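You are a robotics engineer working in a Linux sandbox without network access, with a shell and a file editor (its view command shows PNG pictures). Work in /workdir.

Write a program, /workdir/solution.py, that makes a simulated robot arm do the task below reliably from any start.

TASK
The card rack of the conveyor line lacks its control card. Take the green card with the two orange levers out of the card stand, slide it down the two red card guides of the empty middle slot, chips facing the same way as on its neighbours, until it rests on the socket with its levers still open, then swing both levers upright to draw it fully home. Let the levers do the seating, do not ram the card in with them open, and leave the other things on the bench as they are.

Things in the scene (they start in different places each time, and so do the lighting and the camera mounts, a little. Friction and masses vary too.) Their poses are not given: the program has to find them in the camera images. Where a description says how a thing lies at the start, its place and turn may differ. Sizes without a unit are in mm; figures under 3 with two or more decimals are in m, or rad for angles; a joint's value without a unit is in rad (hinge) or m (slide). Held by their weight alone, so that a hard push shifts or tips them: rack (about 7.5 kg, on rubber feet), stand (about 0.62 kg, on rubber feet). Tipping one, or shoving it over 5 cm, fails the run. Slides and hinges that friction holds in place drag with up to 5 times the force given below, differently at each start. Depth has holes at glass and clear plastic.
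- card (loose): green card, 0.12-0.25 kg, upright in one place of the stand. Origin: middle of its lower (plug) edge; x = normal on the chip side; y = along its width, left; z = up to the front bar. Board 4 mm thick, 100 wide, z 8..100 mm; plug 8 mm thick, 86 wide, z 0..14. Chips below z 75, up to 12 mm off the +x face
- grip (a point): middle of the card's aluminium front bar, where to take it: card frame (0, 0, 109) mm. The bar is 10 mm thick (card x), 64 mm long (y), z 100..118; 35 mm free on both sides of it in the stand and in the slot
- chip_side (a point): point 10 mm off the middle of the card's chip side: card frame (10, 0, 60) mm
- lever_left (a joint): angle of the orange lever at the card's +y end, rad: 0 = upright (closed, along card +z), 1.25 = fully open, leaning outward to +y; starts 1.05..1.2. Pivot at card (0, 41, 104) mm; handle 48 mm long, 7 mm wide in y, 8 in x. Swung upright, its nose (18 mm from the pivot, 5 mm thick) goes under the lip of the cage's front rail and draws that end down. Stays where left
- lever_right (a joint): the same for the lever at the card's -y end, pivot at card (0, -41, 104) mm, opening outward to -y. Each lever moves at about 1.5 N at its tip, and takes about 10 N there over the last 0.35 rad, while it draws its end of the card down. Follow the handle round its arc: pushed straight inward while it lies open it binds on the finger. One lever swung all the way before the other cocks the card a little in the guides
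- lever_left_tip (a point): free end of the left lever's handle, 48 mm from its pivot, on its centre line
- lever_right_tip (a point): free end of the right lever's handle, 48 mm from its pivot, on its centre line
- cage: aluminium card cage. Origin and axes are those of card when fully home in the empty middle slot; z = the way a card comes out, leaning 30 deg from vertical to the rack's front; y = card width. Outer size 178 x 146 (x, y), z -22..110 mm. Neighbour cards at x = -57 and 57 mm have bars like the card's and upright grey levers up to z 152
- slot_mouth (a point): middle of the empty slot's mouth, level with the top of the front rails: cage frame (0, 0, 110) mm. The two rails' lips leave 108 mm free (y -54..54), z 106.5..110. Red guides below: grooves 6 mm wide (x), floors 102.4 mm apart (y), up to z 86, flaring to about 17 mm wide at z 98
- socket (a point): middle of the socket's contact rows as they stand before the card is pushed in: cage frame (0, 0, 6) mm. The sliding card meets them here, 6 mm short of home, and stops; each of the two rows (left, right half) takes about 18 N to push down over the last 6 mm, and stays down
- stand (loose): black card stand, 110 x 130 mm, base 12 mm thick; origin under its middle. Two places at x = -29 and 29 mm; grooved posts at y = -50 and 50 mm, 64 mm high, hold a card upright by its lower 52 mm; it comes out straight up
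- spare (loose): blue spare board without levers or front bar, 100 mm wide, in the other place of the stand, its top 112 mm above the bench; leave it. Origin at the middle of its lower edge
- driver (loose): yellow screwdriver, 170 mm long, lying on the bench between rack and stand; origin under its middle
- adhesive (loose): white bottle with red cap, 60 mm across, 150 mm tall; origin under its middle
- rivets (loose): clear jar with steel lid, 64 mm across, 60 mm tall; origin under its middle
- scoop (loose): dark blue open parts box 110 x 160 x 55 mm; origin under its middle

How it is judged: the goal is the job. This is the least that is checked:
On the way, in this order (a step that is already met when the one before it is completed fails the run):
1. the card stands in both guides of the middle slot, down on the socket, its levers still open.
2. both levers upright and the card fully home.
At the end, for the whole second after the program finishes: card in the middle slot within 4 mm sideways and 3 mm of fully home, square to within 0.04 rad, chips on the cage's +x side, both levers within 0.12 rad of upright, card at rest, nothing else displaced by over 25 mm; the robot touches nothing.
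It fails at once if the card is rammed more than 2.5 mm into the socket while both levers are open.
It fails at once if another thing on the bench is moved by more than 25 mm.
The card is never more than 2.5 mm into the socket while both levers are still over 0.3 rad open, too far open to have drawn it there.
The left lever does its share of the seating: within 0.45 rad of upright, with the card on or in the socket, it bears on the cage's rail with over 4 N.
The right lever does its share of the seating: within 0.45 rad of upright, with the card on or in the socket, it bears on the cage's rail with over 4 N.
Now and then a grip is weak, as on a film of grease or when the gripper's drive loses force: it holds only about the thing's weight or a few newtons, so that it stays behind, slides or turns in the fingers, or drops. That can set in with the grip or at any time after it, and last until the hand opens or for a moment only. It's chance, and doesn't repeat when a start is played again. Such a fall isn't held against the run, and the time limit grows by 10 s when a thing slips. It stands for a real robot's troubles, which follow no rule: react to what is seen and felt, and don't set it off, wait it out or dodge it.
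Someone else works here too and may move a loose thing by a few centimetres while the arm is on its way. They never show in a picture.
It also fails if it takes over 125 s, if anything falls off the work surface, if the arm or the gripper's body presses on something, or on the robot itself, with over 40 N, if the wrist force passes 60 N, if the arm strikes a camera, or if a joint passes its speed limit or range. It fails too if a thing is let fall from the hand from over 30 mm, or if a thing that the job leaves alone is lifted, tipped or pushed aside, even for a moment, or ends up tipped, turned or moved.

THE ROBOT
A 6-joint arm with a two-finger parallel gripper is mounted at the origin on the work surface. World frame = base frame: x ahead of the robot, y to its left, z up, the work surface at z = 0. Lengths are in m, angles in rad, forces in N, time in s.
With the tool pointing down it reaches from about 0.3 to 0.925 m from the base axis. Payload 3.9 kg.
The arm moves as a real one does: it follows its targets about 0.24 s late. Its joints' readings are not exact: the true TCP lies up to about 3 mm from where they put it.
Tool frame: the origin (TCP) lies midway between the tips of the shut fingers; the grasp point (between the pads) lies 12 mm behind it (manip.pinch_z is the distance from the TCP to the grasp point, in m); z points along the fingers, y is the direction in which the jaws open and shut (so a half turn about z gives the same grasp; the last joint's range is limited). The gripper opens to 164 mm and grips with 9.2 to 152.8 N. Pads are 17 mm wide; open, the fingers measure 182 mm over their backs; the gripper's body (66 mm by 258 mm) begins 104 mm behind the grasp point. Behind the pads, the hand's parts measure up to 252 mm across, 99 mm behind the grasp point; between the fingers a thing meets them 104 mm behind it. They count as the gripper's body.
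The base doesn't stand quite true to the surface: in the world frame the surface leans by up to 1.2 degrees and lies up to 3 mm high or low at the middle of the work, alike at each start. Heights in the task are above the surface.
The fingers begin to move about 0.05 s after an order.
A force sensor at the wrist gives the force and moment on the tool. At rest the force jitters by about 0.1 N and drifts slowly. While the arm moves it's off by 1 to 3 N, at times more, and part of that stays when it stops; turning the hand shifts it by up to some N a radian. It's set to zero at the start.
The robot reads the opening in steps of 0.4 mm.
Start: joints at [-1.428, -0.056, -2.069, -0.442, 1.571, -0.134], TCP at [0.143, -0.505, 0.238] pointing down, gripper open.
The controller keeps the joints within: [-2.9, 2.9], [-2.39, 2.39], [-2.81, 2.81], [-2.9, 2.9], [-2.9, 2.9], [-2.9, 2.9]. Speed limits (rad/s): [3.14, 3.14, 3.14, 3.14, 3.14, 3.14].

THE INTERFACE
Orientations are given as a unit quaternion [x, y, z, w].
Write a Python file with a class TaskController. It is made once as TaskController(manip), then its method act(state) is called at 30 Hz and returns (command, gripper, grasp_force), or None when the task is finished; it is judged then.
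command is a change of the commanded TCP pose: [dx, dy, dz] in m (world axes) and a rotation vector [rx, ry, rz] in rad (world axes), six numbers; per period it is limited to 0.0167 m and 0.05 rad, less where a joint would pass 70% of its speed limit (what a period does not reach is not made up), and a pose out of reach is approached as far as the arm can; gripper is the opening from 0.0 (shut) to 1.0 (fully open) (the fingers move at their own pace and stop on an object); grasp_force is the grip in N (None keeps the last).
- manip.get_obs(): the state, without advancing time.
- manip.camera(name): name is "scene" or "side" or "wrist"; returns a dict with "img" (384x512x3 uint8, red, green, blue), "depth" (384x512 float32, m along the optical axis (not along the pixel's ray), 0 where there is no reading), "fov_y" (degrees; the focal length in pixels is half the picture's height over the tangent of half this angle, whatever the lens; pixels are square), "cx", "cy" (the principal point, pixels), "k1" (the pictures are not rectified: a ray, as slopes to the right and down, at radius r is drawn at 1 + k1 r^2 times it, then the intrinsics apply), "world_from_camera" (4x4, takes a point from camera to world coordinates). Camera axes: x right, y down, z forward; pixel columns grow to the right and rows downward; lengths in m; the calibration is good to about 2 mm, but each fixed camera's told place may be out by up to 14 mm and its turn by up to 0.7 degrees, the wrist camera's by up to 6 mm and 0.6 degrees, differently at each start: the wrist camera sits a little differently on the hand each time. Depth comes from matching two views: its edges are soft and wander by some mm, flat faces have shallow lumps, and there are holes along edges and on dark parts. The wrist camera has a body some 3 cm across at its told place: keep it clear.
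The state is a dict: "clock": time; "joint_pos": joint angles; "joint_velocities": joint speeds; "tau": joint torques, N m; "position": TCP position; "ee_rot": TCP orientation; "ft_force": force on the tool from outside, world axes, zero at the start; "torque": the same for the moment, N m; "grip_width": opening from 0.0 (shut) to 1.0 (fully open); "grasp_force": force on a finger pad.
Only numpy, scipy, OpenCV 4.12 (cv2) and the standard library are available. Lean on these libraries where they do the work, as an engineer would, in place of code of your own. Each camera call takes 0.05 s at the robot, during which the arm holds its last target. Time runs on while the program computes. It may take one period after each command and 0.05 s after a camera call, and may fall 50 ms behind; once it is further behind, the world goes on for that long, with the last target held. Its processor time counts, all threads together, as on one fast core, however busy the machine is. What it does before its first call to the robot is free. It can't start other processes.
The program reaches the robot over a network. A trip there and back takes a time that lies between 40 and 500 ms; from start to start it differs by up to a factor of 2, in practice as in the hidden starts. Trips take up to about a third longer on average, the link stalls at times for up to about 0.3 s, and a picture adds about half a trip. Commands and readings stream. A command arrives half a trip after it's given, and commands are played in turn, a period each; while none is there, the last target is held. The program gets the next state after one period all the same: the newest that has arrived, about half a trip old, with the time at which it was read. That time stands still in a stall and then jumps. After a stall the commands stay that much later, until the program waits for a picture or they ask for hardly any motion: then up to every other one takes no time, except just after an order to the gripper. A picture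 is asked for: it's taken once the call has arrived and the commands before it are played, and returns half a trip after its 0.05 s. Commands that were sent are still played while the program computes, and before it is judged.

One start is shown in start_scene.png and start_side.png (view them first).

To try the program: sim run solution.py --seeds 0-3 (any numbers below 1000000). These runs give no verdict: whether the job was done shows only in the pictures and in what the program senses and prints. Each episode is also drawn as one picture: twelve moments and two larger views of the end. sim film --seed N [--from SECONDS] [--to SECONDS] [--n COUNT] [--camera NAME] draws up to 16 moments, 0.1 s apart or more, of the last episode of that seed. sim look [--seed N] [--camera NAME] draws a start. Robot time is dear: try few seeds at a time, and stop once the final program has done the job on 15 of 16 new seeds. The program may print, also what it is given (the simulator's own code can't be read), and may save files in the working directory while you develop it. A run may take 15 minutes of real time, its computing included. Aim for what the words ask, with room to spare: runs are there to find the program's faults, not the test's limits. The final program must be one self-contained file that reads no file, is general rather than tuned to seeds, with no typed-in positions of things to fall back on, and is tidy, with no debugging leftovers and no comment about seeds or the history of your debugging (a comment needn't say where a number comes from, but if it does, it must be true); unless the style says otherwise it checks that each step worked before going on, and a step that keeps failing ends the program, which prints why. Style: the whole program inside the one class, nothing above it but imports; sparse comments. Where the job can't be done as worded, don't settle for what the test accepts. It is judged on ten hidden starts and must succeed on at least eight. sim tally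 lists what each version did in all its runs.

View /workdir/start_scene.png

View /workdir/start_side.png

```bash
cd /workdir; ls -la; sim --help; sim run --help; sim film --help; sim look --help; nproc; python3 -c "import matplotlib; print(matplotlib.__version__)"; python3 --version; pip list 2>/dev/null
```

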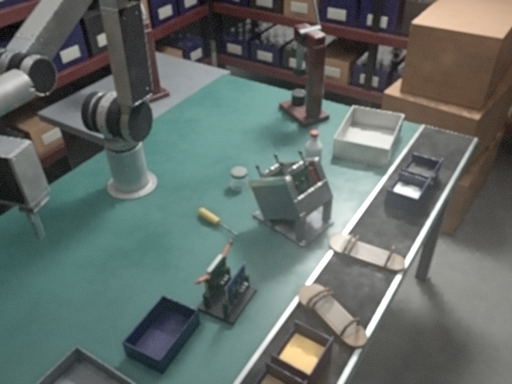

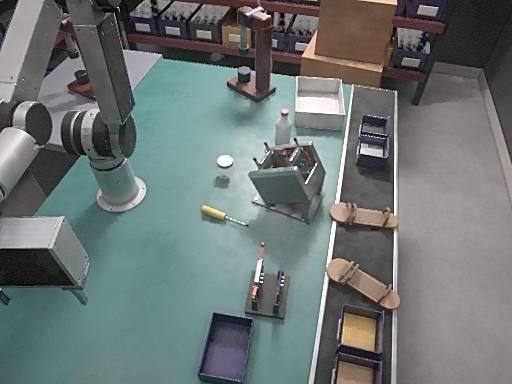

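```text
total 576
drwxr-xr-x  3 agent agent   4096 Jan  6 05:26 .
drwxr-xr-x 23 root  root    4096 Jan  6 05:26 ..
drwxr-xr-x  2 agent agent   4096 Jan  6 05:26 pics
-rw-r--r--  1 agent agent 280631 Jan  1  1970 start_scene.png
-rw-r--r--  1 agent agent 292159 Jan  1  1970 start_side.png
usage: sim [-h] {run,look,film,tally} ...

positional arguments:
  {run,look,film,tally}

options:
  -h, --help            show this help message and exit
usage: sim run [-h] [--seeds SEEDS] [--film] program

positional arguments:
  program

options:
  -h, --help     show this help message and exit
  --seeds SEEDS
  --film
usage: sim film [-h] [--seed SEED] [--from START] [--to STOP] [--n N]
                [--camera CAMERA]

options:
  -h, --help       show this help message and exit
  --seed SEED
  --from START
  --to STOP
  --n N
  --camera CAMERA
usage: sim look [-h] [--seed SEED] [--camera CAMERA]

options:
  -h, --help       show this help message and exit
  --seed SEED
  --camera CAMERA
4
Python 3.13.15
Traceback (most recent call last):
  File "<string>", line 1, in <module>
    import matplotlib; print(matplotlib.__version__)
    ^^^^^^^^^^^^^^^^^
ModuleNotFoundError: No module named 'matplotlib'
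```

```bash
cd /workdir; for s in 1 2 3; do sim look --seed $s; done; sim look --seed 1 --camera wrist; ls -la pics; python3 -c "import numpy,scipy,cv2;print(numpy.__version__,scipy.__version__,cv2.__version__)"; sim tally
```

```text
picture: /workdir/pics/look_1.png
picture: /workdir/pics/look_2.png
picture: /workdir/pics/look_3.png
picture: /workdir/pics/look_4.png
total 1084
drwxr-xr-x 2 agent agent   4096 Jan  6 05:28 .
drwxr-xr-x 3 agent agent   4096 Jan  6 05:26 ..
-rw-r--r-- 1 agent agent 288899 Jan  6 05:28 look_1.png
-rw-r--r-- 1 agent agent 291124 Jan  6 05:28 look_2.png
-rw-r--r-- 1 agent agent 287533 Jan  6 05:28 look_3.png
-rw-r--r-- 1 agent agent 222517 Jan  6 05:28 look_4.png
2.3.5 1.16.1 4.12.0
no runs yet
```

View /workdir/pics/look_1.png

View /workdir/pics/look_2.png

View /workdir/pics/look_3.png

View /workdir/pics/look_4.png

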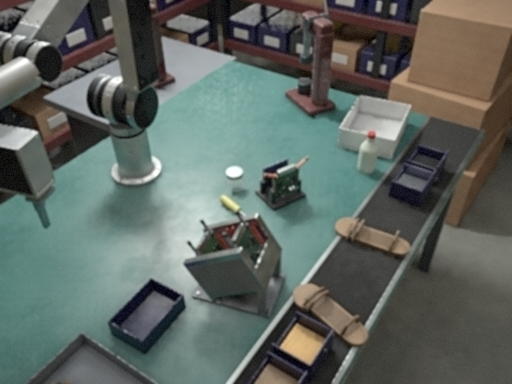

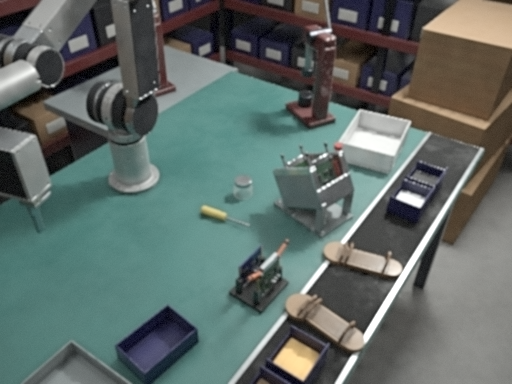

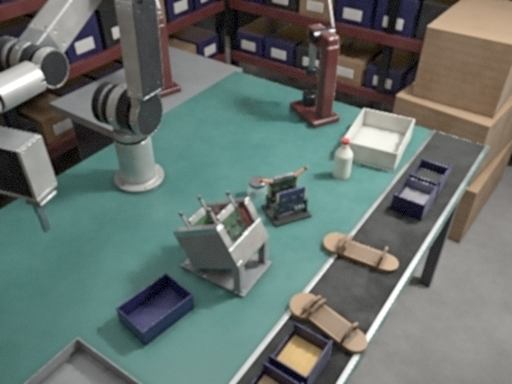

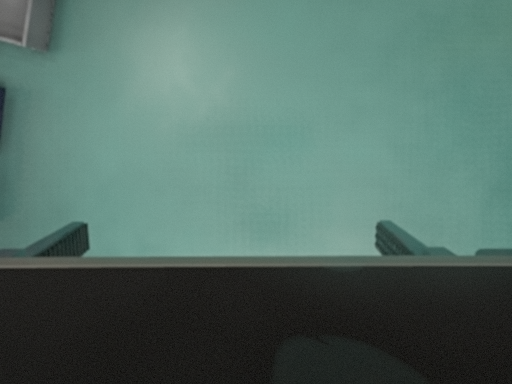

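```bash
cd /workdir; mkdir -p data dev; cat > dev/cap0.py <<'E'
import numpy as np, pickle, time, os
class TaskController:
    def __init__(s, manip):
        s.m=manip; s.n=0
        print([a for a in dir(manip) if not a.startswith('_')], manip.pinch_z)
    def act(s, st):
        print(st)
        d={c:s.m.camera(c) for c in ('scene','side','wrist')}
        d['st']=st
        print(s.m.get_obs()['clock'])
        k=len([f for f in os.listdir('/workdir/data') if f.startswith('start')])
        pickle.dump(d,open(f'/workdir/data/start{int(time.time()*1000)%100000000}.pkl','wb'))
        for c in ('scene','side','wrist'): print(c,{k:v for k,v in d[c].items() if k not in('img','depth')})
        return None
E
sim run dev/cap0.py --seeds 0-3; ls data
```

```text
seed 0: ran (2.43 s)
  peaks (forces smoothed over 0.04 s; joint_speed as a share of its limit): {'wrist_N': 0.03, 'joint_speed': 0.0}
  printed:
    ['MotionError', 'camera', 'get_obs', 'pinch_z'] 0.0115
    {'clock': 0.0, 'joint_pos': array([-1.42822536, -0.05599599, -2.06949009, -0.44136901,  1.57080159,
           -0.13427129]), 'joint_velocities': array([ 6.36697455e-04, -3.21887718e-04, -1.13711072e-03, -5.19746622e-04,
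           -1.24286414e-03, -7.95131672e-06]), 'tau': array([-1.38916912e-01, -2.65324781e+01,  2.95096812e+01, -7.80140640e+00,
           -1.48087454e-02,  5.60470464e-03]), 'position': array([ 0.1433883 , -0.50462836,  0.23792426]), 'ee_rot': array([ 7.97909439e-01, -6.02776979e-01, -4.69882273e-04, -4.69704332e-04]), 'ft_force': array([0., 0., 0.]), 'torque': array([-5.19305724e-05, -7.30679744e-04,  4.41995776e-04]), 'grasp_force': 0.0, 'grip_width': 0.9994879921979763}
    1.025
    scene {'fov_y': 42.453652415909445, 'cx': 254.97417410134935, 'cy': 199.97787569546085, 'k1': 0.055094695527024576, 'world_from_camera': array([[ 0.81489961,  0.37275836, -0.44383537,  1.13800253],
           [ 0.57953903, -0.51272812,  0.63343855, -0.93513684],
           [ 0.00855264, -0.77340874, -0.63384996,  1.06206461],
           [ 0.        ,  0.        ,  0.        ,  1.        ]])}
    side {'fov_y': 53.856472377316315, 'cx': 255.22544778517658, 'cy': 194.0034172290238, 'k1': -0.058378644526401, 'world_from_camera': array([[ 0.98447801,  0.1283131 , -0.11974472,  0.6279581 ],
           [ 0.17531874, -0.75064569,  0.63701992, -0.73700607],
           [-0.00814786, -0.6481256 , -0.76148987,  0.99814448],
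           [ 0.        ,  0.        ,  0.        ,  1.        ]])}
    wrist {'fov_y': 49.14498873980081, 'cx': 256.1180237853126, 'cy': 190.83810955529603, 'k1': 0.018530382804282774, 'world_from_camera': array([[-9.62112969e-01, -2.67026153e-01, -5.50968901e-02,
             1.52351734e-01],
           [-2.72650780e-01,  9.41942919e-01,  1.95972166e-01,
            -5.76465740e-01],
           [-4.31568062e-04,  2.03569572e-01, -9.79060388e-01,
             4.70952968e-01],
           [ 0.00000000e+00,  0.00000000e+00,  0.00000000e+00,
             1.00000000e+00]])}
seed 1: ran (2.41 s)
  peaks (forces smoothed over 0.04 s; joint_speed as a share of its limit): {'wrist_N': 0.03, 'joint_speed': 0.0}
  printed:
    ['MotionError', 'camera', 'get_obs', 'pinch_z'] 0.0115
    {'clock': 0.0, 'joint_pos': array([-1.42819208, -0.05596549, -2.06953651, -0.44140214,  1.57081099,
           -0.13418326]), 'joint_velocities': array([-2.19708404e-04,  2.81818685e-04, -9.54454116e-04, -5.58642421e-05,
            1.14024605e-03,  1.07263621e-03]), 'tau': array([-1.35850285e-01, -2.65510220e+01,  2.95166803e+01, -7.79930628e+00,
            8.18102331e-04,  1.31171016e-02]), 'position': array([ 0.1434062 , -0.50461109,  0.23789054]), 'ee_rot': array([ 7.97892923e-01, -6.02798816e-01, -4.82147200e-04, -4.88429986e-04]), 'ft_force': array([0., 0., 0.]), 'torque': array([0.00846899, 0.00564567, 0.00319121]), 'grasp_force': 0.0, 'grip_width': 0.9994879921979763}
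    0.9833
    scene {'fov_y': 42.453652415909445, 'cx': 254.97417410134935, 'cy': 199.97787569546085, 'k1': 0.055094695527024576, 'world_from_camera': array([[ 0.83075633,  0.36083991, -0.42383781,  1.1256684 ],
           [ 0.55659172, -0.54812781,  0.62430887, -0.91207265],
           [-0.00704173, -0.75455316, -0.65620115,  1.05468413],
           [ 0.        ,  0.        ,  0.        ,  1.        ]])}
    side {'fov_y': 53.856472377316315, 'cx': 255.22544778517658, 'cy': 194.0034172290238, 'k1': -0.058378644526401, 'world_from_camera': array([[ 0.97656437,  0.16076921, -0.1430919 ,  0.64468281],
           [ 0.21521606, -0.73568123,  0.64222673, -0.74041176],
           [-0.00201974, -0.65797142, -0.75304019,  0.99506186],
           [ 0.        ,  0.        ,  0.        ,  1.        ]])}
    wrist {'fov_y': 49.14498873980081, 'cx': 256.1180237853126, 'cy': 190.83810955529603, 'k1': 0.018530382804282774, 'world_from_camera': array([[-9.62112862e-01, -2.67026630e-01, -5.50964571e-02,
             1.52354838e-01],
           [-2.72651158e-01,  9.41942755e-01,  1.95972427e-01,
            -5.76465364e-01],
           [-4.32148294e-04,  2.03569706e-01, -9.79060360e-01,
             4.70948228e-01],
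           [ 0.00000000e+00,  0.00000000e+00,  0.00000000e+00,
             1.00000000e+00]])}
seed 2: ran (2.76 s)
  peaks (forces smoothed over 0.04 s; joint_speed as a share of its limit): {'wrist_N': 0.03, 'joint_speed': 0.0}
  printed:
    ['MotionError', 'camera', 'get_obs', 'pinch_z'] 0.0115
    {'clock': 0.0, 'joint_pos': array([-1.42814728, -0.05596435, -2.0695151 , -0.44137211,  1.57077478,
           -0.13415656]), 'joint_velocities': array([-0.00037415, -0.0004914 ,  0.00089063,  0.00044251,  0.00054017,
           -0.00091858]), 'tau': array([-1.38866110e-01, -2.65634874e+01,  2.95091286e+01, -7.80168831e+00,
           -1.35255716e-02, -1.02384629e-02]), 'position': array([ 0.14341794, -0.50460681,  0.23789491]), 'ee_rot': array([ 7.97898382e-01, -6.02791584e-01, -4.98377383e-04, -4.78991661e-04]), 'ft_force': array([0., 0., 0.]), 'torque': array([-0.00013001,  0.00123036,  0.00092781]), 'grasp_force': 0.0, 'grip_width': 0.9994879921979763}
    1.2583
    scene {'fov_y': 42.453652415909445, 'cx': 254.97417410134935, 'cy': 199.97787569546085, 'k1': 0.055094695527024576, 'world_from_camera': array([[ 0.82374087,  0.37195088, -0.42790598,  1.10806055],
           [ 0.56660937, -0.51328123,  0.64458995, -0.90249133],
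           [ 0.02011969, -0.77343062, -0.63356158,  1.04834427],
           [ 0.        ,  0.        ,  0.        ,  1.        ]])}
    side {'fov_y': 53.856472377316315, 'cx': 255.22544778517658, 'cy': 194.0034172290238, 'k1': -0.058378644526401, 'world_from_camera': array([[ 0.97827271,  0.17389254, -0.11288883,  0.63182503],
           [ 0.2050483 , -0.73110656,  0.65072144, -0.72454655],
           [ 0.03062184, -0.65973069, -0.75087796,  1.00445935],
           [ 0.        ,  0.        ,  0.        ,  1.        ]])}
    wrist {'fov_y': 49.14498873980081, 'cx': 256.1180237853126, 'cy': 190.83810955529603, 'k1': 0.018530382804282774, 'world_from_camera': array([[-9.62112952e-01, -2.67026261e-01, -5.50966666e-02,
             1.52360774e-01],
           [-2.72650840e-01,  9.41942853e-01,  1.95972400e-01,
            -5.76468652e-01],
           [-4.31865884e-04,  2.03569737e-01, -9.79060353e-01,
             4.70942307e-01],
           [ 0.00000000e+00,  0.00000000e+00,  0.00000000e+00,
             1.00000000e+00]])}
seed 3: ran (2.45 s)
  peaks (forces smoothed over 0.04 s; joint_speed as a share of its limit): {'wrist_N': 0.03, 'joint_speed': 0.0}
  printed:
    ['MotionError', 'camera', 'get_obs', 'pinch_z'] 0.0115
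    {'clock': 0.0, 'joint_pos': array([-1.42817956, -0.05597034, -2.06954834, -0.44137589,  1.57085579,
           -0.1342008 ]), 'joint_velocities': array([-0.0005781 ,  0.00068228,  0.00023862,  0.00068903, -0.00045489,
           -0.00062775]), 'tau': array([-1.50702042e-01, -2.65844305e+01,  2.95059427e+01, -7.78582299e+00,
           -6.85236803e-03, -2.07985612e-03]), 'position': array([ 0.14342416, -0.50459422,  0.2378808 ]), 'ee_rot': array([ 7.97901962e-01, -6.02786831e-01, -4.78173395e-04, -5.16034114e-04]), 'ft_force': array([0., 0., 0.]), 'torque': array([-0.00666717,  0.00104426,  0.00508255]), 'grasp_force': 0.0, 'grip_width': 0.9994879921979763}
    1.0417
    scene {'fov_y': 42.453652415909445, 'cx': 254.97417410134935, 'cy': 199.97787569546085, 'k1': 0.055094695527024576, 'world_from_camera': array([[ 0.81675907,  0.3725148 , -0.44061019,  1.127661  ],
           [ 0.57697562, -0.52475757,  0.62588227, -0.90089092],
           [ 0.00193688, -0.76541637, -0.64353247,  1.04974543],
           [ 0.        ,  0.        ,  0.        ,  1.        ]])}
    side {'fov_y': 53.856472377316315, 'cx': 255.22544778517658, 'cy': 194.0034172290238, 'k1': -0.058378644526401, 'world_from_camera': array([[ 0.97547263,  0.17689283, -0.13100411,  0.64522172],
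           [ 0.21957336, -0.74001091,  0.63574476, -0.71883918],
           [ 0.01551422, -0.64891662, -0.76070134,  0.99479057],
           [ 0.        ,  0.        ,  0.        ,  1.        ]])}
    wrist {'fov_y': 49.14498873980081, 'cx': 256.1180237853126, 'cy': 190.83810955529603, 'k1': 0.018530382804282774, 'world_from_camera': array([[-9.62112862e-01, -2.67026595e-01, -5.50966299e-02,
             1.52354787e-01],
           [-2.72651159e-01,  9.41942816e-01,  1.95972132e-01,
            -5.76467529e-01],
           [-4.31896298e-04,  2.03569469e-01, -9.79060409e-01,
             4.70950348e-01],
           [ 0.00000000e+00,  0.00000000e+00,  0.00000000e+00,
             1.00000000e+00]])}
4 run
start13320515.pkl
start13320626.pkl
start13320785.pkl
start13321078.pkl
```

```bash
cd /workdir; cat > dev/u.py <<'E'
import numpy as np, pickle, cv2, glob
from scipy.spatial.transform import Rotation as Rot
np.set_printoptions(precision=4,suppress=True,linewidth=160)
def rays(c):
    f=192/np.tan(np.radians(c['fov_y'])/2)
    v,u=np.mgrid[:384,:512]
    d=np.stack([(u-c['cx'])/f,(v-c['cy'])/f],-1); r=d.copy()
    for _ in range(5): r=d/(1+c['k1']*(r**2).sum(-1,keepdims=True))
    return np.concatenate([r,np.ones((384,512,1))],-1)
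def cloud(c):
    T=c['world_from_camera']; return (rays(c)*c['depth'][...,None])@T[:3,:3].T+T[:3,3]
def proj(c,P,T=None):
    T=c['world_from_camera'] if T is None else T
    p=(P-T[:3,3])@T[:3,:3]; r=p[...,:2]/p[...,2:]
    f=192/np.tan(np.radians(c['fov_y'])/2)
    return r*(1+c['k1']*(r**2).sum(-1,keepdims=True))*f+[c['cx'],c['cy']]
def cm(z,lo,hi,valid=None):
    im=cv2.applyColorMap(np.clip((z-lo)/(hi-lo)*255,0,255).astype(np.uint8),cv2.COLORMAP_TURBO)
    if valid is not None: im[~valid]=0
    return im
def up(im,k): return cv2.resize(im,None,fx=k,fy=k,interpolation=cv2.INTER_CUBIC)
def bgr(c): return c['img'][...,::-1].copy()
E
cat > dev/v0.py <<'E'
from u import *
fs=sorted(glob.glob('/workdir/data/start*'))
rows=[]
for f in fs:
    d=pickle.load(open(f,'rb'))
    st=d['st'];R=Rot.from_quat(st['ee_rot']).as_matrix();T=d['wrist']['world_from_camera']
    print(R.T@T[:3,:3],R.T@(T[:3,3]-st['position']))
    tops=[]
    for n in('scene','side'):
        c=d[n];P=cloud(c);ok=c['depth']>0
        H=np.zeros((400,300));I=np.zeros((400,300,3),np.uint8)
        p=P[ok];col=bgr(c)[ok];o=np.argsort(p[:,2]);p=p[o];col=col[o]
        i=((0.6-p[:,1])/.003).astype(int);j=((p[:,0]-.05)/.003).astype(int);k=(i>=0)&(i<400)&(j>=0)&(j<300)
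        H[i[k],j[k]]=p[k,2];I[i[k],j[k]]=col[k]
        tops+=[I,cm(H,-.01,.25,H!=0)]
    rows.append(np.hstack(tops))
cv2.imwrite('/workdir/pics/a.png',np.vstack(rows))
E
cd dev; python3 v0.py
```

View /workdir/pics/a.png

```text
[[-0.0007 -0.9793 -0.2022]
 [ 1.     -0.0006 -0.0003]
 [ 0.0002 -0.2022  0.9793]] [ 0.0713  0.011  -0.2332]
[[-0.0006 -0.9793 -0.2022]
 [ 1.     -0.0006 -0.0004]
 [ 0.0002 -0.2022  0.9793]] [ 0.0712  0.011  -0.2332]
[[-0.0007 -0.9793 -0.2022]
 [ 1.     -0.0006 -0.0004]
 [ 0.0003 -0.2022  0.9793]] [ 0.0713  0.011  -0.2331]
[[-0.0007 -0.9793 -0.2023]
 [ 1.     -0.0006 -0.0004]
 [ 0.0002 -0.2023  0.9793]] [ 0.0712  0.011  -0.2331]
```

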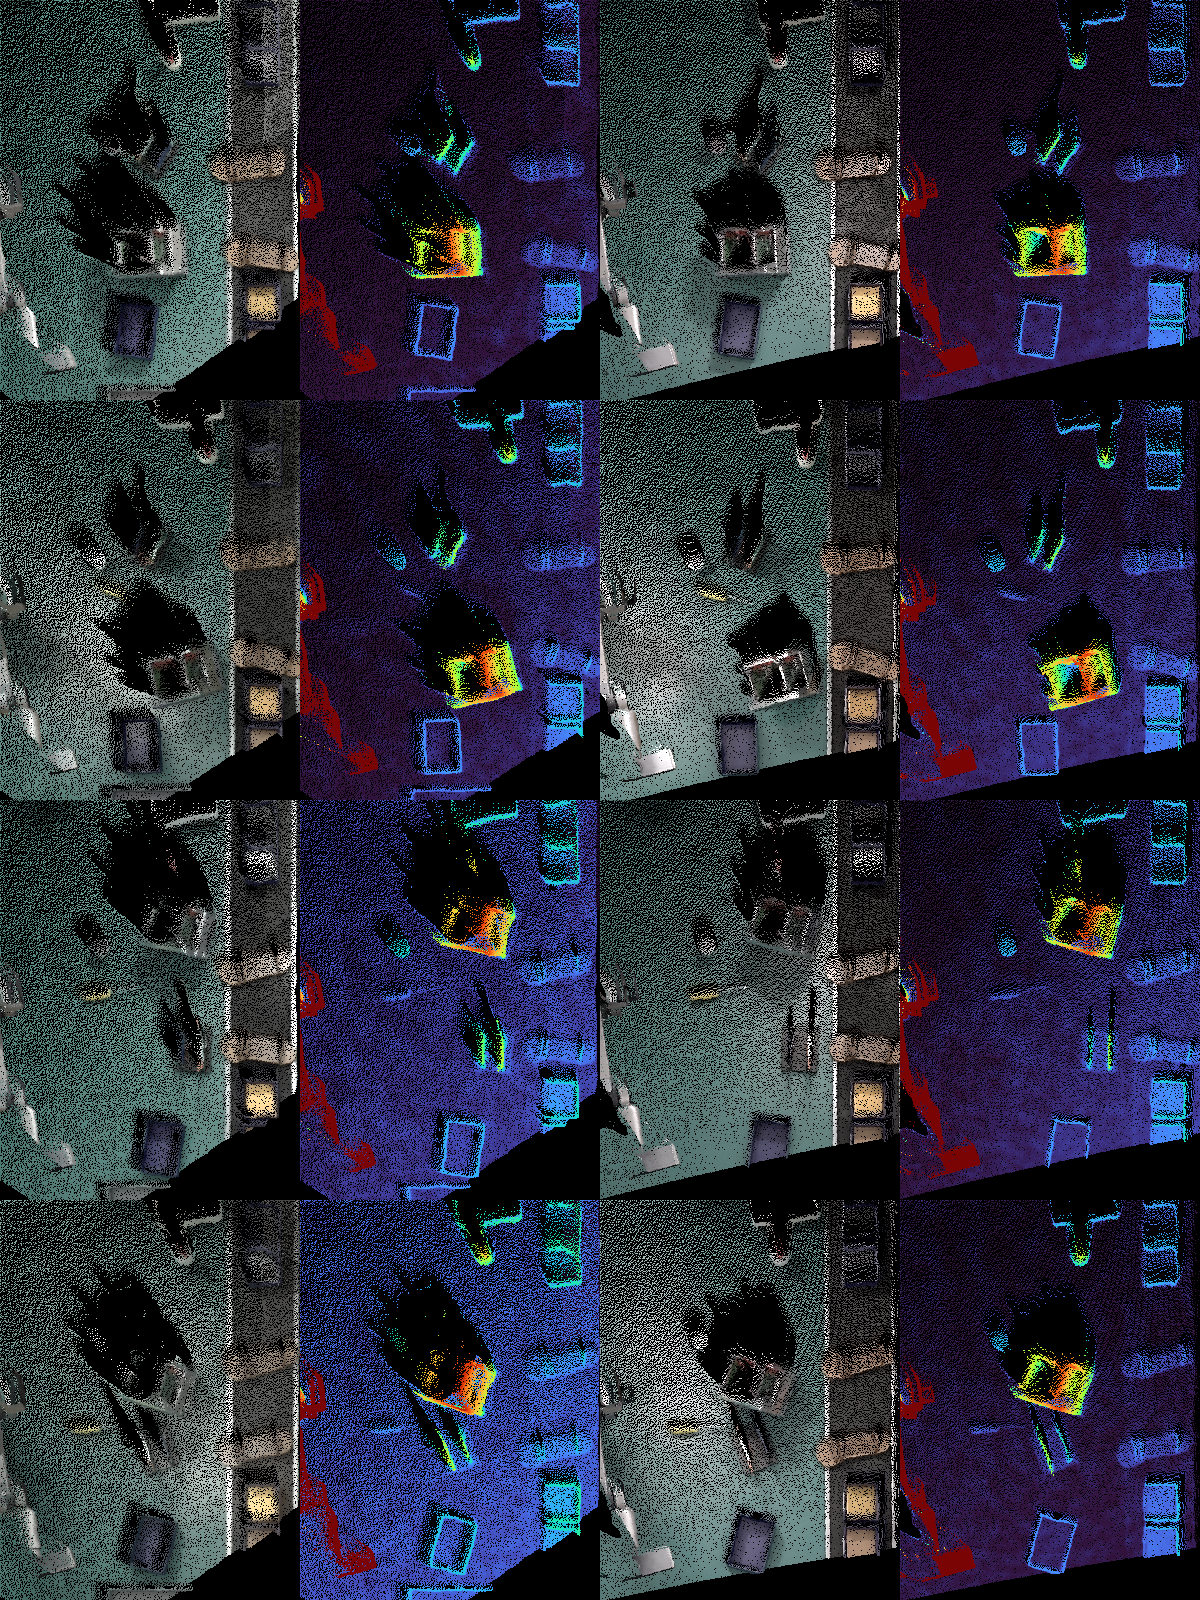

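```bash
cd /workdir/dev; cat > v1.py <<'E'
from u import *
from scipy import ndimage as ni
fs=sorted(glob.glob('/workdir/data/start*'))
rows=[]
for f in fs:
    d=pickle.load(open(f,'rb'))
    pts=[];cols=[]
    row=[]
    for n in('scene','side'):
        c=d[n];P=cloud(c);ok=(c['depth']>0)&(P[...,0]>.2)&(np.hypot(P[...,0],P[...,1])<.9)&(abs(P[...,1])<.5)
        p=P[ok]; k=abs(p[:,2])<.03
        for t in(.015,.008,.005):
            A=np.c_[p[:,:2],np.ones(len(p))];w=np.linalg.lstsq(A[k],p[k,2],rcond=None)[0];k=abs(p[:,2]-A@w)<t
        p[:,2]-=A@w; print(n,w,np.std(p[k,2]))
        pts.append(p)
    p=np.vstack(pts); p=p[(p[:,2]>.08)&(p[:,2]<.3)]
    ij=((p[:,:2]+1)/.01).astype(int);G=np.zeros((200,200));np.add.at(G,tuple(ij.T),1)
    L,n=ni.label(G>=2,np.ones((3,3)))
    l=L[tuple(ij.T)]
    for i in range(1,n+1):
        q=p[l==i]
        if len(q)>30:
            print('  ',len(q),(L==i).sum(),q.mean(0),np.percentile(q[:,2],98),cv2.minAreaRect(q[:,:2].astype('f4')*1000))
            if q[:,0].mean()>.4 and abs(q[:,1].mean())<.3 and len(q)>200:
              for n in('scene','side'):
                u=proj(d[n],q.mean(0)); row.append(up(cv2.getRectSubPix(bgr(d[n]),(100,100),tuple(map(float,u))),4))
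    rows.append(np.hstack((row+[row[0]*0]*4)[:4]))
cv2.imwrite('/workdir/pics/a.png',np.vstack(rows))
E
python3 v1.py
```

View /workdir/pics/a.png

```text
scene [ 0.0131 -0.0054 -0.0185] 0.002519940896805418
side [ 0.0138 -0.0136 -0.0176] 0.002327922103440258
   178 11 [ 0.2296 -0.4769  0.2687] 0.2989176751216313 ((224.42385864257812, -473.9710998535156), (24.2945613861084, 49.274478912353516), 86.78807067871094)
   8658 395 [ 0.5114 -0.169   0.1472] 0.20824090084671812 ((484.4932556152344, -142.04171752929688), (247.32232666015625, 184.62155151367188), 2.3802783489227295)
   939 89 [0.5117 0.1442 0.0985] 0.1263107763364365 ((516.8178100585938, 150.46405029296875), (133.8551025390625, 97.22544860839844), 53.33206558227539)
   388 39 [0.577  0.4136 0.1059] 0.14421256242043345 ((572.8822021484375, 422.2144470214844), (71.46347045898438, 66.99266052246094), 87.94312286376953)
scene [ 0.0145  0.0035 -0.012 ] 0.0025060643574788682
side [ 0.0066 -0.0061 -0.0073] 0.0023716685397415817
   163 12 [ 0.2301 -0.4811  0.269 ] 0.2988497169956464 ((222.07615661621094, -474.1622619628906), (23.32952880859375, 47.88105010986328), 61.41756057739258)
   749 74 [0.4999 0.1519 0.1011] 0.12626519072796794 ((490.72607421875, 160.49261474609375), (133.6014862060547, 82.42008972167969), 70.85319519042969)
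   9493 362 [ 0.6033 -0.2439  0.1453] 0.20921947305867067 ((584.5005493164062, -220.80319213867188), (226.7386474609375, 180.68350219726562), 16.00876808166504)
   412 38 [0.6725 0.4262 0.1059] 0.14390333311061365 ((670.2168579101562, 433.061279296875), (72.36186218261719, 55.10293960571289), 80.09690856933594)
scene [0.0086 0.0079 0.0037] 0.0025542034860008365
side [ 0.02    0.0009 -0.0116] 0.0023305715868591117
   197 14 [ 0.2294 -0.4708  0.2693] 0.2984564798801615 ((225.2967987060547, -465.8038330078125), (23.745899200439453, 51.15125274658203), 82.56484985351562)
   5919 369 [0.6026 0.1956 0.1447] 0.2043793435586789 ((576.2559814453125, 237.36875915527344), (196.36001586914062, 267.5184326171875), 74.4909896850586)
   101 22 [0.5767 0.3962 0.1306] 0.1488763908349481 ((574.740234375, 392.4048767089844), (72.73712158203125, 38.987060546875), 88.2046890258789)
   606 84 [ 0.6397 -0.1549  0.0993] 0.12196358488471215 ((633.0098876953125, -137.44325256347656), (101.71546173095703, 154.06585693359375), 1.6840473413467407)
scene [0.0033 0.0061 0.017 ] 0.002521089338935557
side [ 0.0011  0.0001 -0.0075] 0.002369510625442052
   153 9 [ 0.2239 -0.4786  0.2689] 0.298032681588276 ((218.0155487060547, -476.31304931640625), (17.61844253540039, 41.38609313964844), 54.22266387939453)
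   6494 322 [0.5323 0.0271 0.147 ] 0.20590800667002893 ((513.7883911132812, 66.92060089111328), (185.1305389404297, 231.2700653076172), 72.26636505126953)
   324 35 [ 0.4908 -0.1617  0.1075] 0.1262825888297772 ((482.04827880859375, -154.50009155273438), (25.829774856567383, 152.45663452148438), 21.114248275756836)
   108 14 [ 0.5443 -0.1413  0.0897] 0.09939259143365094 ((538.7349243164062, -133.8651123046875), (14.100704193115234, 86.04959869384766), 21.68195152282715)
   424 41 [0.5967 0.4291 0.1057] 0.1431707368126005 ((594.3150634765625, 440.2524719238281), (55.62272262573242, 74.51670837402344), 5.906982421875)
```

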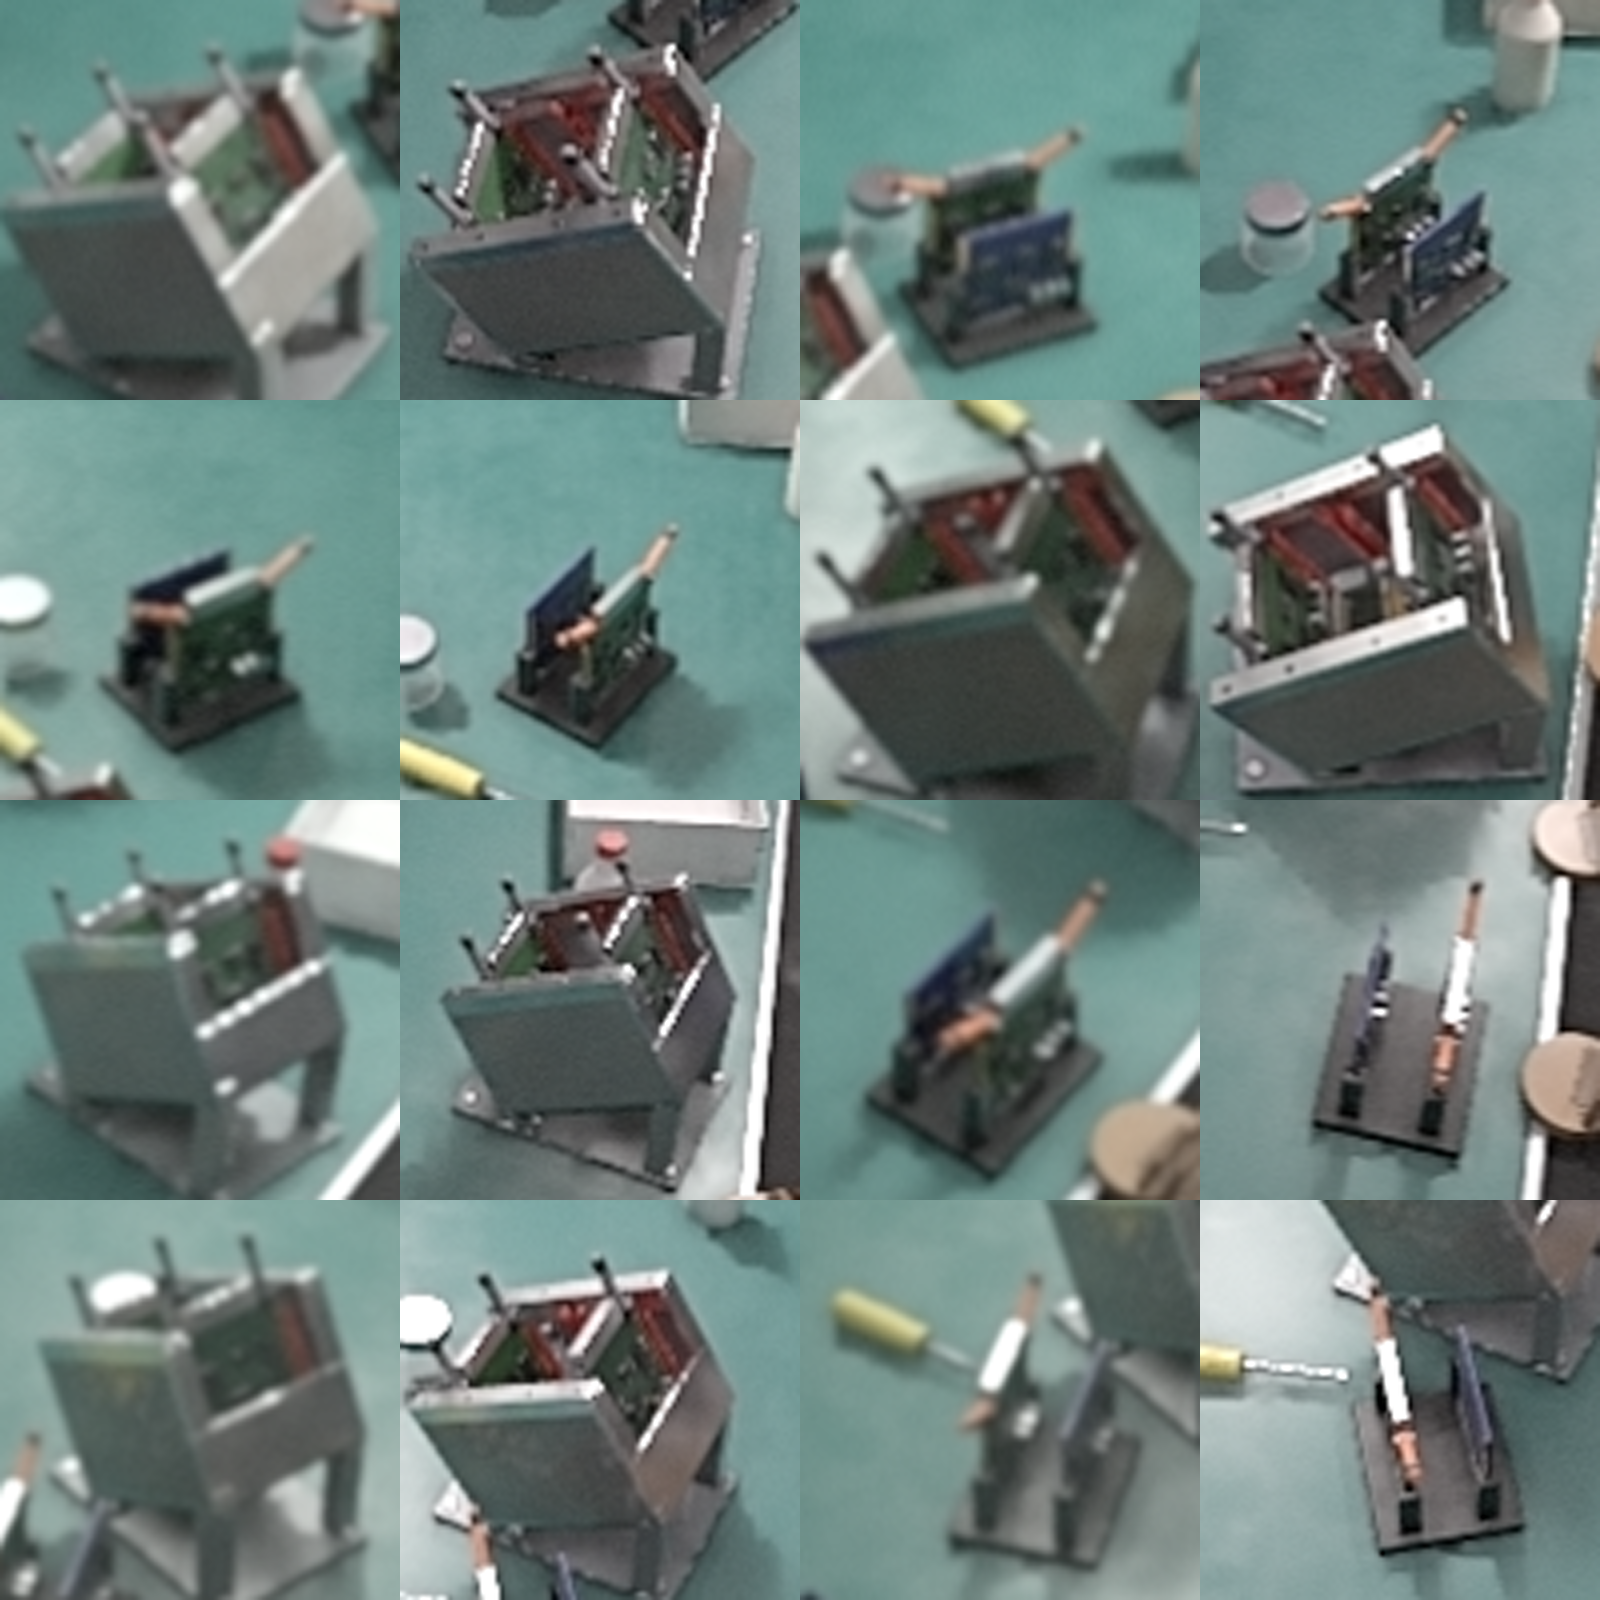

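```bash
cd /workdir/dev; cat > cap1.py <<'E'
import numpy as np, pickle, time, cv2
from scipy import ndimage as ni
from scipy.spatial.transform import Rotation as Rot
def rays(c):
    f=192/np.tan(np.radians(c['fov_y'])/2)
    v,u=np.mgrid[:384,:512]
    d=np.stack([(u-c['cx'])/f,(v-c['cy'])/f],-1); r=d.copy()
    for _ in range(3): r=d/(1+c['k1']*(r**2).sum(-1,keepdims=True))
    return np.concatenate([r,np.ones((384,512,1))],-1)
def cloud(c):
    T=c['world_from_camera']; return (rays(c)*c['depth'][...,None])@T[:3,:3].T+T[:3,3]
class TaskController:
    def __init__(s, manip):
        s.m=manip; s.g=s.run(); s.log=[]; s.pics=[]; s.grip=1.
    def act(s, st):
        s.st=st
        c=next(s.g,None)
        if c is None:
            pickle.dump(dict(log=s.log,pics=s.pics),open(f'/workdir/data/w{int(time.time()*1000)%100000000}.pkl','wb')); return None
        s.log.append((st,s.p.copy(),s.R.as_quat()))
        return c,s.grip,30
    def move(s,p,R):
        d=p-s.p; w=(R*s.R.inv()).as_rotvec()
        n=int(30*max(np.linalg.norm(d)/.25,np.linalg.norm(w)/.8,.4))+1
        a=np.diff(.5-.5*np.cos(np.linspace(0,np.pi,n+1)))
        for k in a:
            s.p=s.p+k*d; s.R=Rot.from_rotvec(k*w)*s.R
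            yield np.r_[k*d,k*w]
        for _ in range(18): yield np.zeros(6)
    def snap(s,tag):
        c=s.m.camera('wrist'); st=s.m.get_obs()
        s.pics.append((tag,c,st)); print(tag,round(st['clock'],2),(st['position']-s.p).round(4),(Rot.from_quat(st['ee_rot'])*s.R.inv()).as_rotvec().round(4),st['joint_pos'].round(2),st['ft_force'].round(1))
    def run(s):
        s.p=s.st['position'].copy(); s.R=Rot.from_quat(s.st['ee_rot'])
        pts=[]
        for n in('scene','side'):
            c=s.m.camera(n); s.pics.append((n,c,s.st))
            P=cloud(c);ok=(c['depth']>0)&(P[...,0]>.3)&(np.hypot(P[...,0],P[...,1])<.9)&(abs(P[...,1])<.38)
            p=P[ok]; k=abs(p[:,2])<.03
            for t in(.015,.008,.005):
                A=np.c_[p[:,:2],np.ones(len(p))];w=np.linalg.lstsq(A[k],p[k,2],rcond=None)[0];k=abs(p[:,2]-A@w)<t
            p[:,2]-=A@w; pts.append(p)
        p=np.vstack(pts); p=p[(p[:,2]>.08)&(p[:,2]<.3)]
        ij=((p[:,:2]+1)/.01).astype(int);G=np.zeros((200,200));np.add.at(G,tuple(ij.T),1)
        L,n=ni.label(G>=2,np.ones((3,3))); l=L[tuple(ij.T)]
        qs=sorted([p[l==i] for i in range(1,n+1)],key=len)[::-1]
        def rect(q):
            c,_,a=cv2.minAreaRect(q[:,:2].astype('f4')*1000); return np.array(c)/1000,np.radians((a+45)%90-45)
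        rc,ra=rect(qs[0]); sc,sa=rect(qs[1])
        def frame(a,t=0): return Rot.from_euler('z',a)*Rot.from_euler('y',-t)
        def tool(F,sg): return F*Rot.from_matrix(np.array([[0,sg,0],[sg,0,0],[0,0,-1]]))
        s.snap('start')
        C=frame(ra,np.radians(30)); mouth=np.r_[rc,.165]-frame(ra).apply([.03,0,0])
        S=frame(sa); top=np.r_[sc,.13]
        yield from s.move(s.p+[.1,0,.12],s.R)
        for tag,F,o,sg,off in [('s1',S,top,-1,(0,.03,.16)),('s2',S,top,-1,(0,.04,.05)),('s3',S,top,-1,(.08,.04,.13)),('s4',S,top,-1,(-.08,.04,.13)),
            ('c1',C,mouth,-1,(0,.03,.16)),('c2',C,mouth,-1,(0,.05,.07)),('c3',C,mouth,-1,(.06,.04,.1))]:
            if tag in('c1','s1'): yield from s.move(np.r_[s.p[:2],.36],s.R);yield from s.move(np.r_[(o+F.apply(off))[:2],.36],tool(F,sg))
            yield from s.move(o+F.apply(off),tool(F,sg)); s.snap(tag)
        s.grip=.15
        yield from s.move(mouth+C.apply([0,0,.1]),C*Rot.from_euler('x',np.pi)); s.snap('c4')
        s.grip=0
        yield from s.move(mouth+C.apply([0,-.05,.07]),tool(C,1)); s.snap('c5')
        for n in('scene','side'): s.pics.append((n,s.m.camera(n),s.st))
E
cd ..; sim run dev/cap1.py --seeds 1-2; ls data pics
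```

```text
seed 1: ran (28.44 s)
  peaks (forces smoothed over 0.04 s; joint_speed as a share of its limit): {'wrist_N': 2.81, 'joint_speed': 0.51}
  printed:
    start 0.98 [-0. -0. -0.] [0. 0. 0.] [-1.43 -0.06 -2.07 -0.44  1.57 -0.13] [-0.1  0.1 -0. ]
    s1 8.25 [ 0.0002 -0.0004  0.0009] [-0.0011  0.0003 -0.    ] [ 0.23 -0.08 -1.93 -0.28  1.57  2.13] [-0.2  0.1  0.2]
    s2 9.69 [ 0.0002 -0.0004  0.0009] [-0.0012  0.0003  0.    ] [ 0.24  0.06 -2.14 -0.63  1.57  2.15] [0.1 0.2 0.3]
    s3 11.12 [-0.0001 -0.0004  0.0004] [-0.0014  0.0008  0.0001] [ 0.17  0.11 -1.83 -0.37  1.57  2.08] [-0.   0.3 -0.3]
    s4 12.74 [ 0.0003 -0.0005  0.0006] [-0.0014  0.0006 -0.0001] [ 0.34 -0.18 -2.11 -0.35  1.57  2.24] [-0.5  0.1  0.6]
    c1 17.6 [ 0.0001 -0.0004  0.0008] [-0.0012 -0.0004 -0.0007] [-0.85 -0.29 -2.34 -0.72  2.04  0.5 ] [0.  0.1 0.2]
    c2 18.99 [ 0.     -0.0006  0.0009] [-0.0014 -0.0004 -0.0008] [-0.73 -0.05 -2.48 -1.17  2.01  0.63] [ 0.  -0.2  0.1]
    c3 20.39 [-0.     -0.0004  0.0004] [-0.0011  0.     -0.0008] [-0.68 -0.08 -2.32 -0.99  1.99  0.69] [-0.1  0.1 -0.1]
    c4 23.33 [ 0.0001 -0.0004  0.0006] [ 0.0002 -0.0013 -0.0002] [-0.82 -0.07 -2.36 -0.99  2.03 -1.03] [-0.1  1.4  0.7]
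    c5 26.27 [ 0.     -0.0004  0.0006] [0.0013 0.0002 0.0006] [-0.84  0.1  -2.28 -1.06  2.04 -2.63] [-0.8  1.1 -0.4]
seed 2: ran (29.6 s)
  peaks (forces smoothed over 0.04 s; joint_speed as a share of its limit): {'wrist_N': 2.95, 'joint_speed': 0.4}
  printed:
    start 1.26 [-0. -0.  0.] [-0.     -0.0001 -0.0001] [-1.43 -0.06 -2.07 -0.44  1.57 -0.13] [-0.  -0.   0.1]
    s1 7.94 [ 0.0001 -0.0005  0.0009] [-0.0015 -0.0002 -0.0001] [-0.28  0.17 -1.67 -0.27  1.57  1.26] [-0.  -0.4 -0.2]
    s2 9.54 [ 0.0001 -0.0005  0.0008] [-0.0015 -0.0001 -0.    ] [-0.26  0.28 -1.87 -0.58  1.57  1.28] [-0.2 -0.6 -0.1]
    s3 11.15 [-0.0001 -0.0004  0.0005] [-0.0014  0.0002 -0.    ] [-0.23  0.37 -1.5  -0.29  1.57  1.31] [ 0.1 -0.5 -0.3]
    s4 12.96 [ 0.0001 -0.0004  0.0005] [-0.0014  0.0003 -0.0001] [-0.3   0.01 -1.94 -0.38  1.57  1.24] [ 0.2 -0.4  0. ]
    c1 17.79 [ 0.0001 -0.0004  0.0007] [-0.0011  0.0003 -0.0007] [ 0.64 -0.09 -2.26 -0.93  1.16  2.42] [-0.2 -0.4  0. ]
    c2 19.33 [-0.     -0.0004  0.0008] [-0.0009  0.0003 -0.0007] [ 0.6   0.18 -2.28 -1.25  1.18  2.37] [-0.2 -0.1  0. ]
    c3 20.96 [ 0.     -0.0004  0.0005] [-0.0012  0.0006 -0.0007] [ 0.53  0.1  -2.17 -1.09  1.2   2.3 ] [-0.1 -0.4 -0.1]
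    c4 23.98 [ 0.0001 -0.0004  0.0006] [-0.0003 -0.0013 -0.0002] [ 0.55  0.02 -2.38 -1.2   1.19  0.75] [-0.3  0.   0.4]
    c5 27.1 [ 0.     -0.0004  0.0007] [ 0.0011 -0.0006  0.0006] [ 0.45  0.05 -2.5  -1.39  1.24 -0.92] [-0.5  0.   0.1]
seed 1 drawn, picture: /workdir/pics/film_6_1.png
seed 2 drawn, picture: /workdir/pics/film_6_2.png
2 run
data:
start13320515.pkl
start13320626.pkl
start13320785.pkl
start13321078.pkl
w13482602.pkl
w13483542.pkl

pics:
a.png
film_6_1.png
film_6_2.png
look_1.png
look_2.png
look_3.png
look_4.png
```

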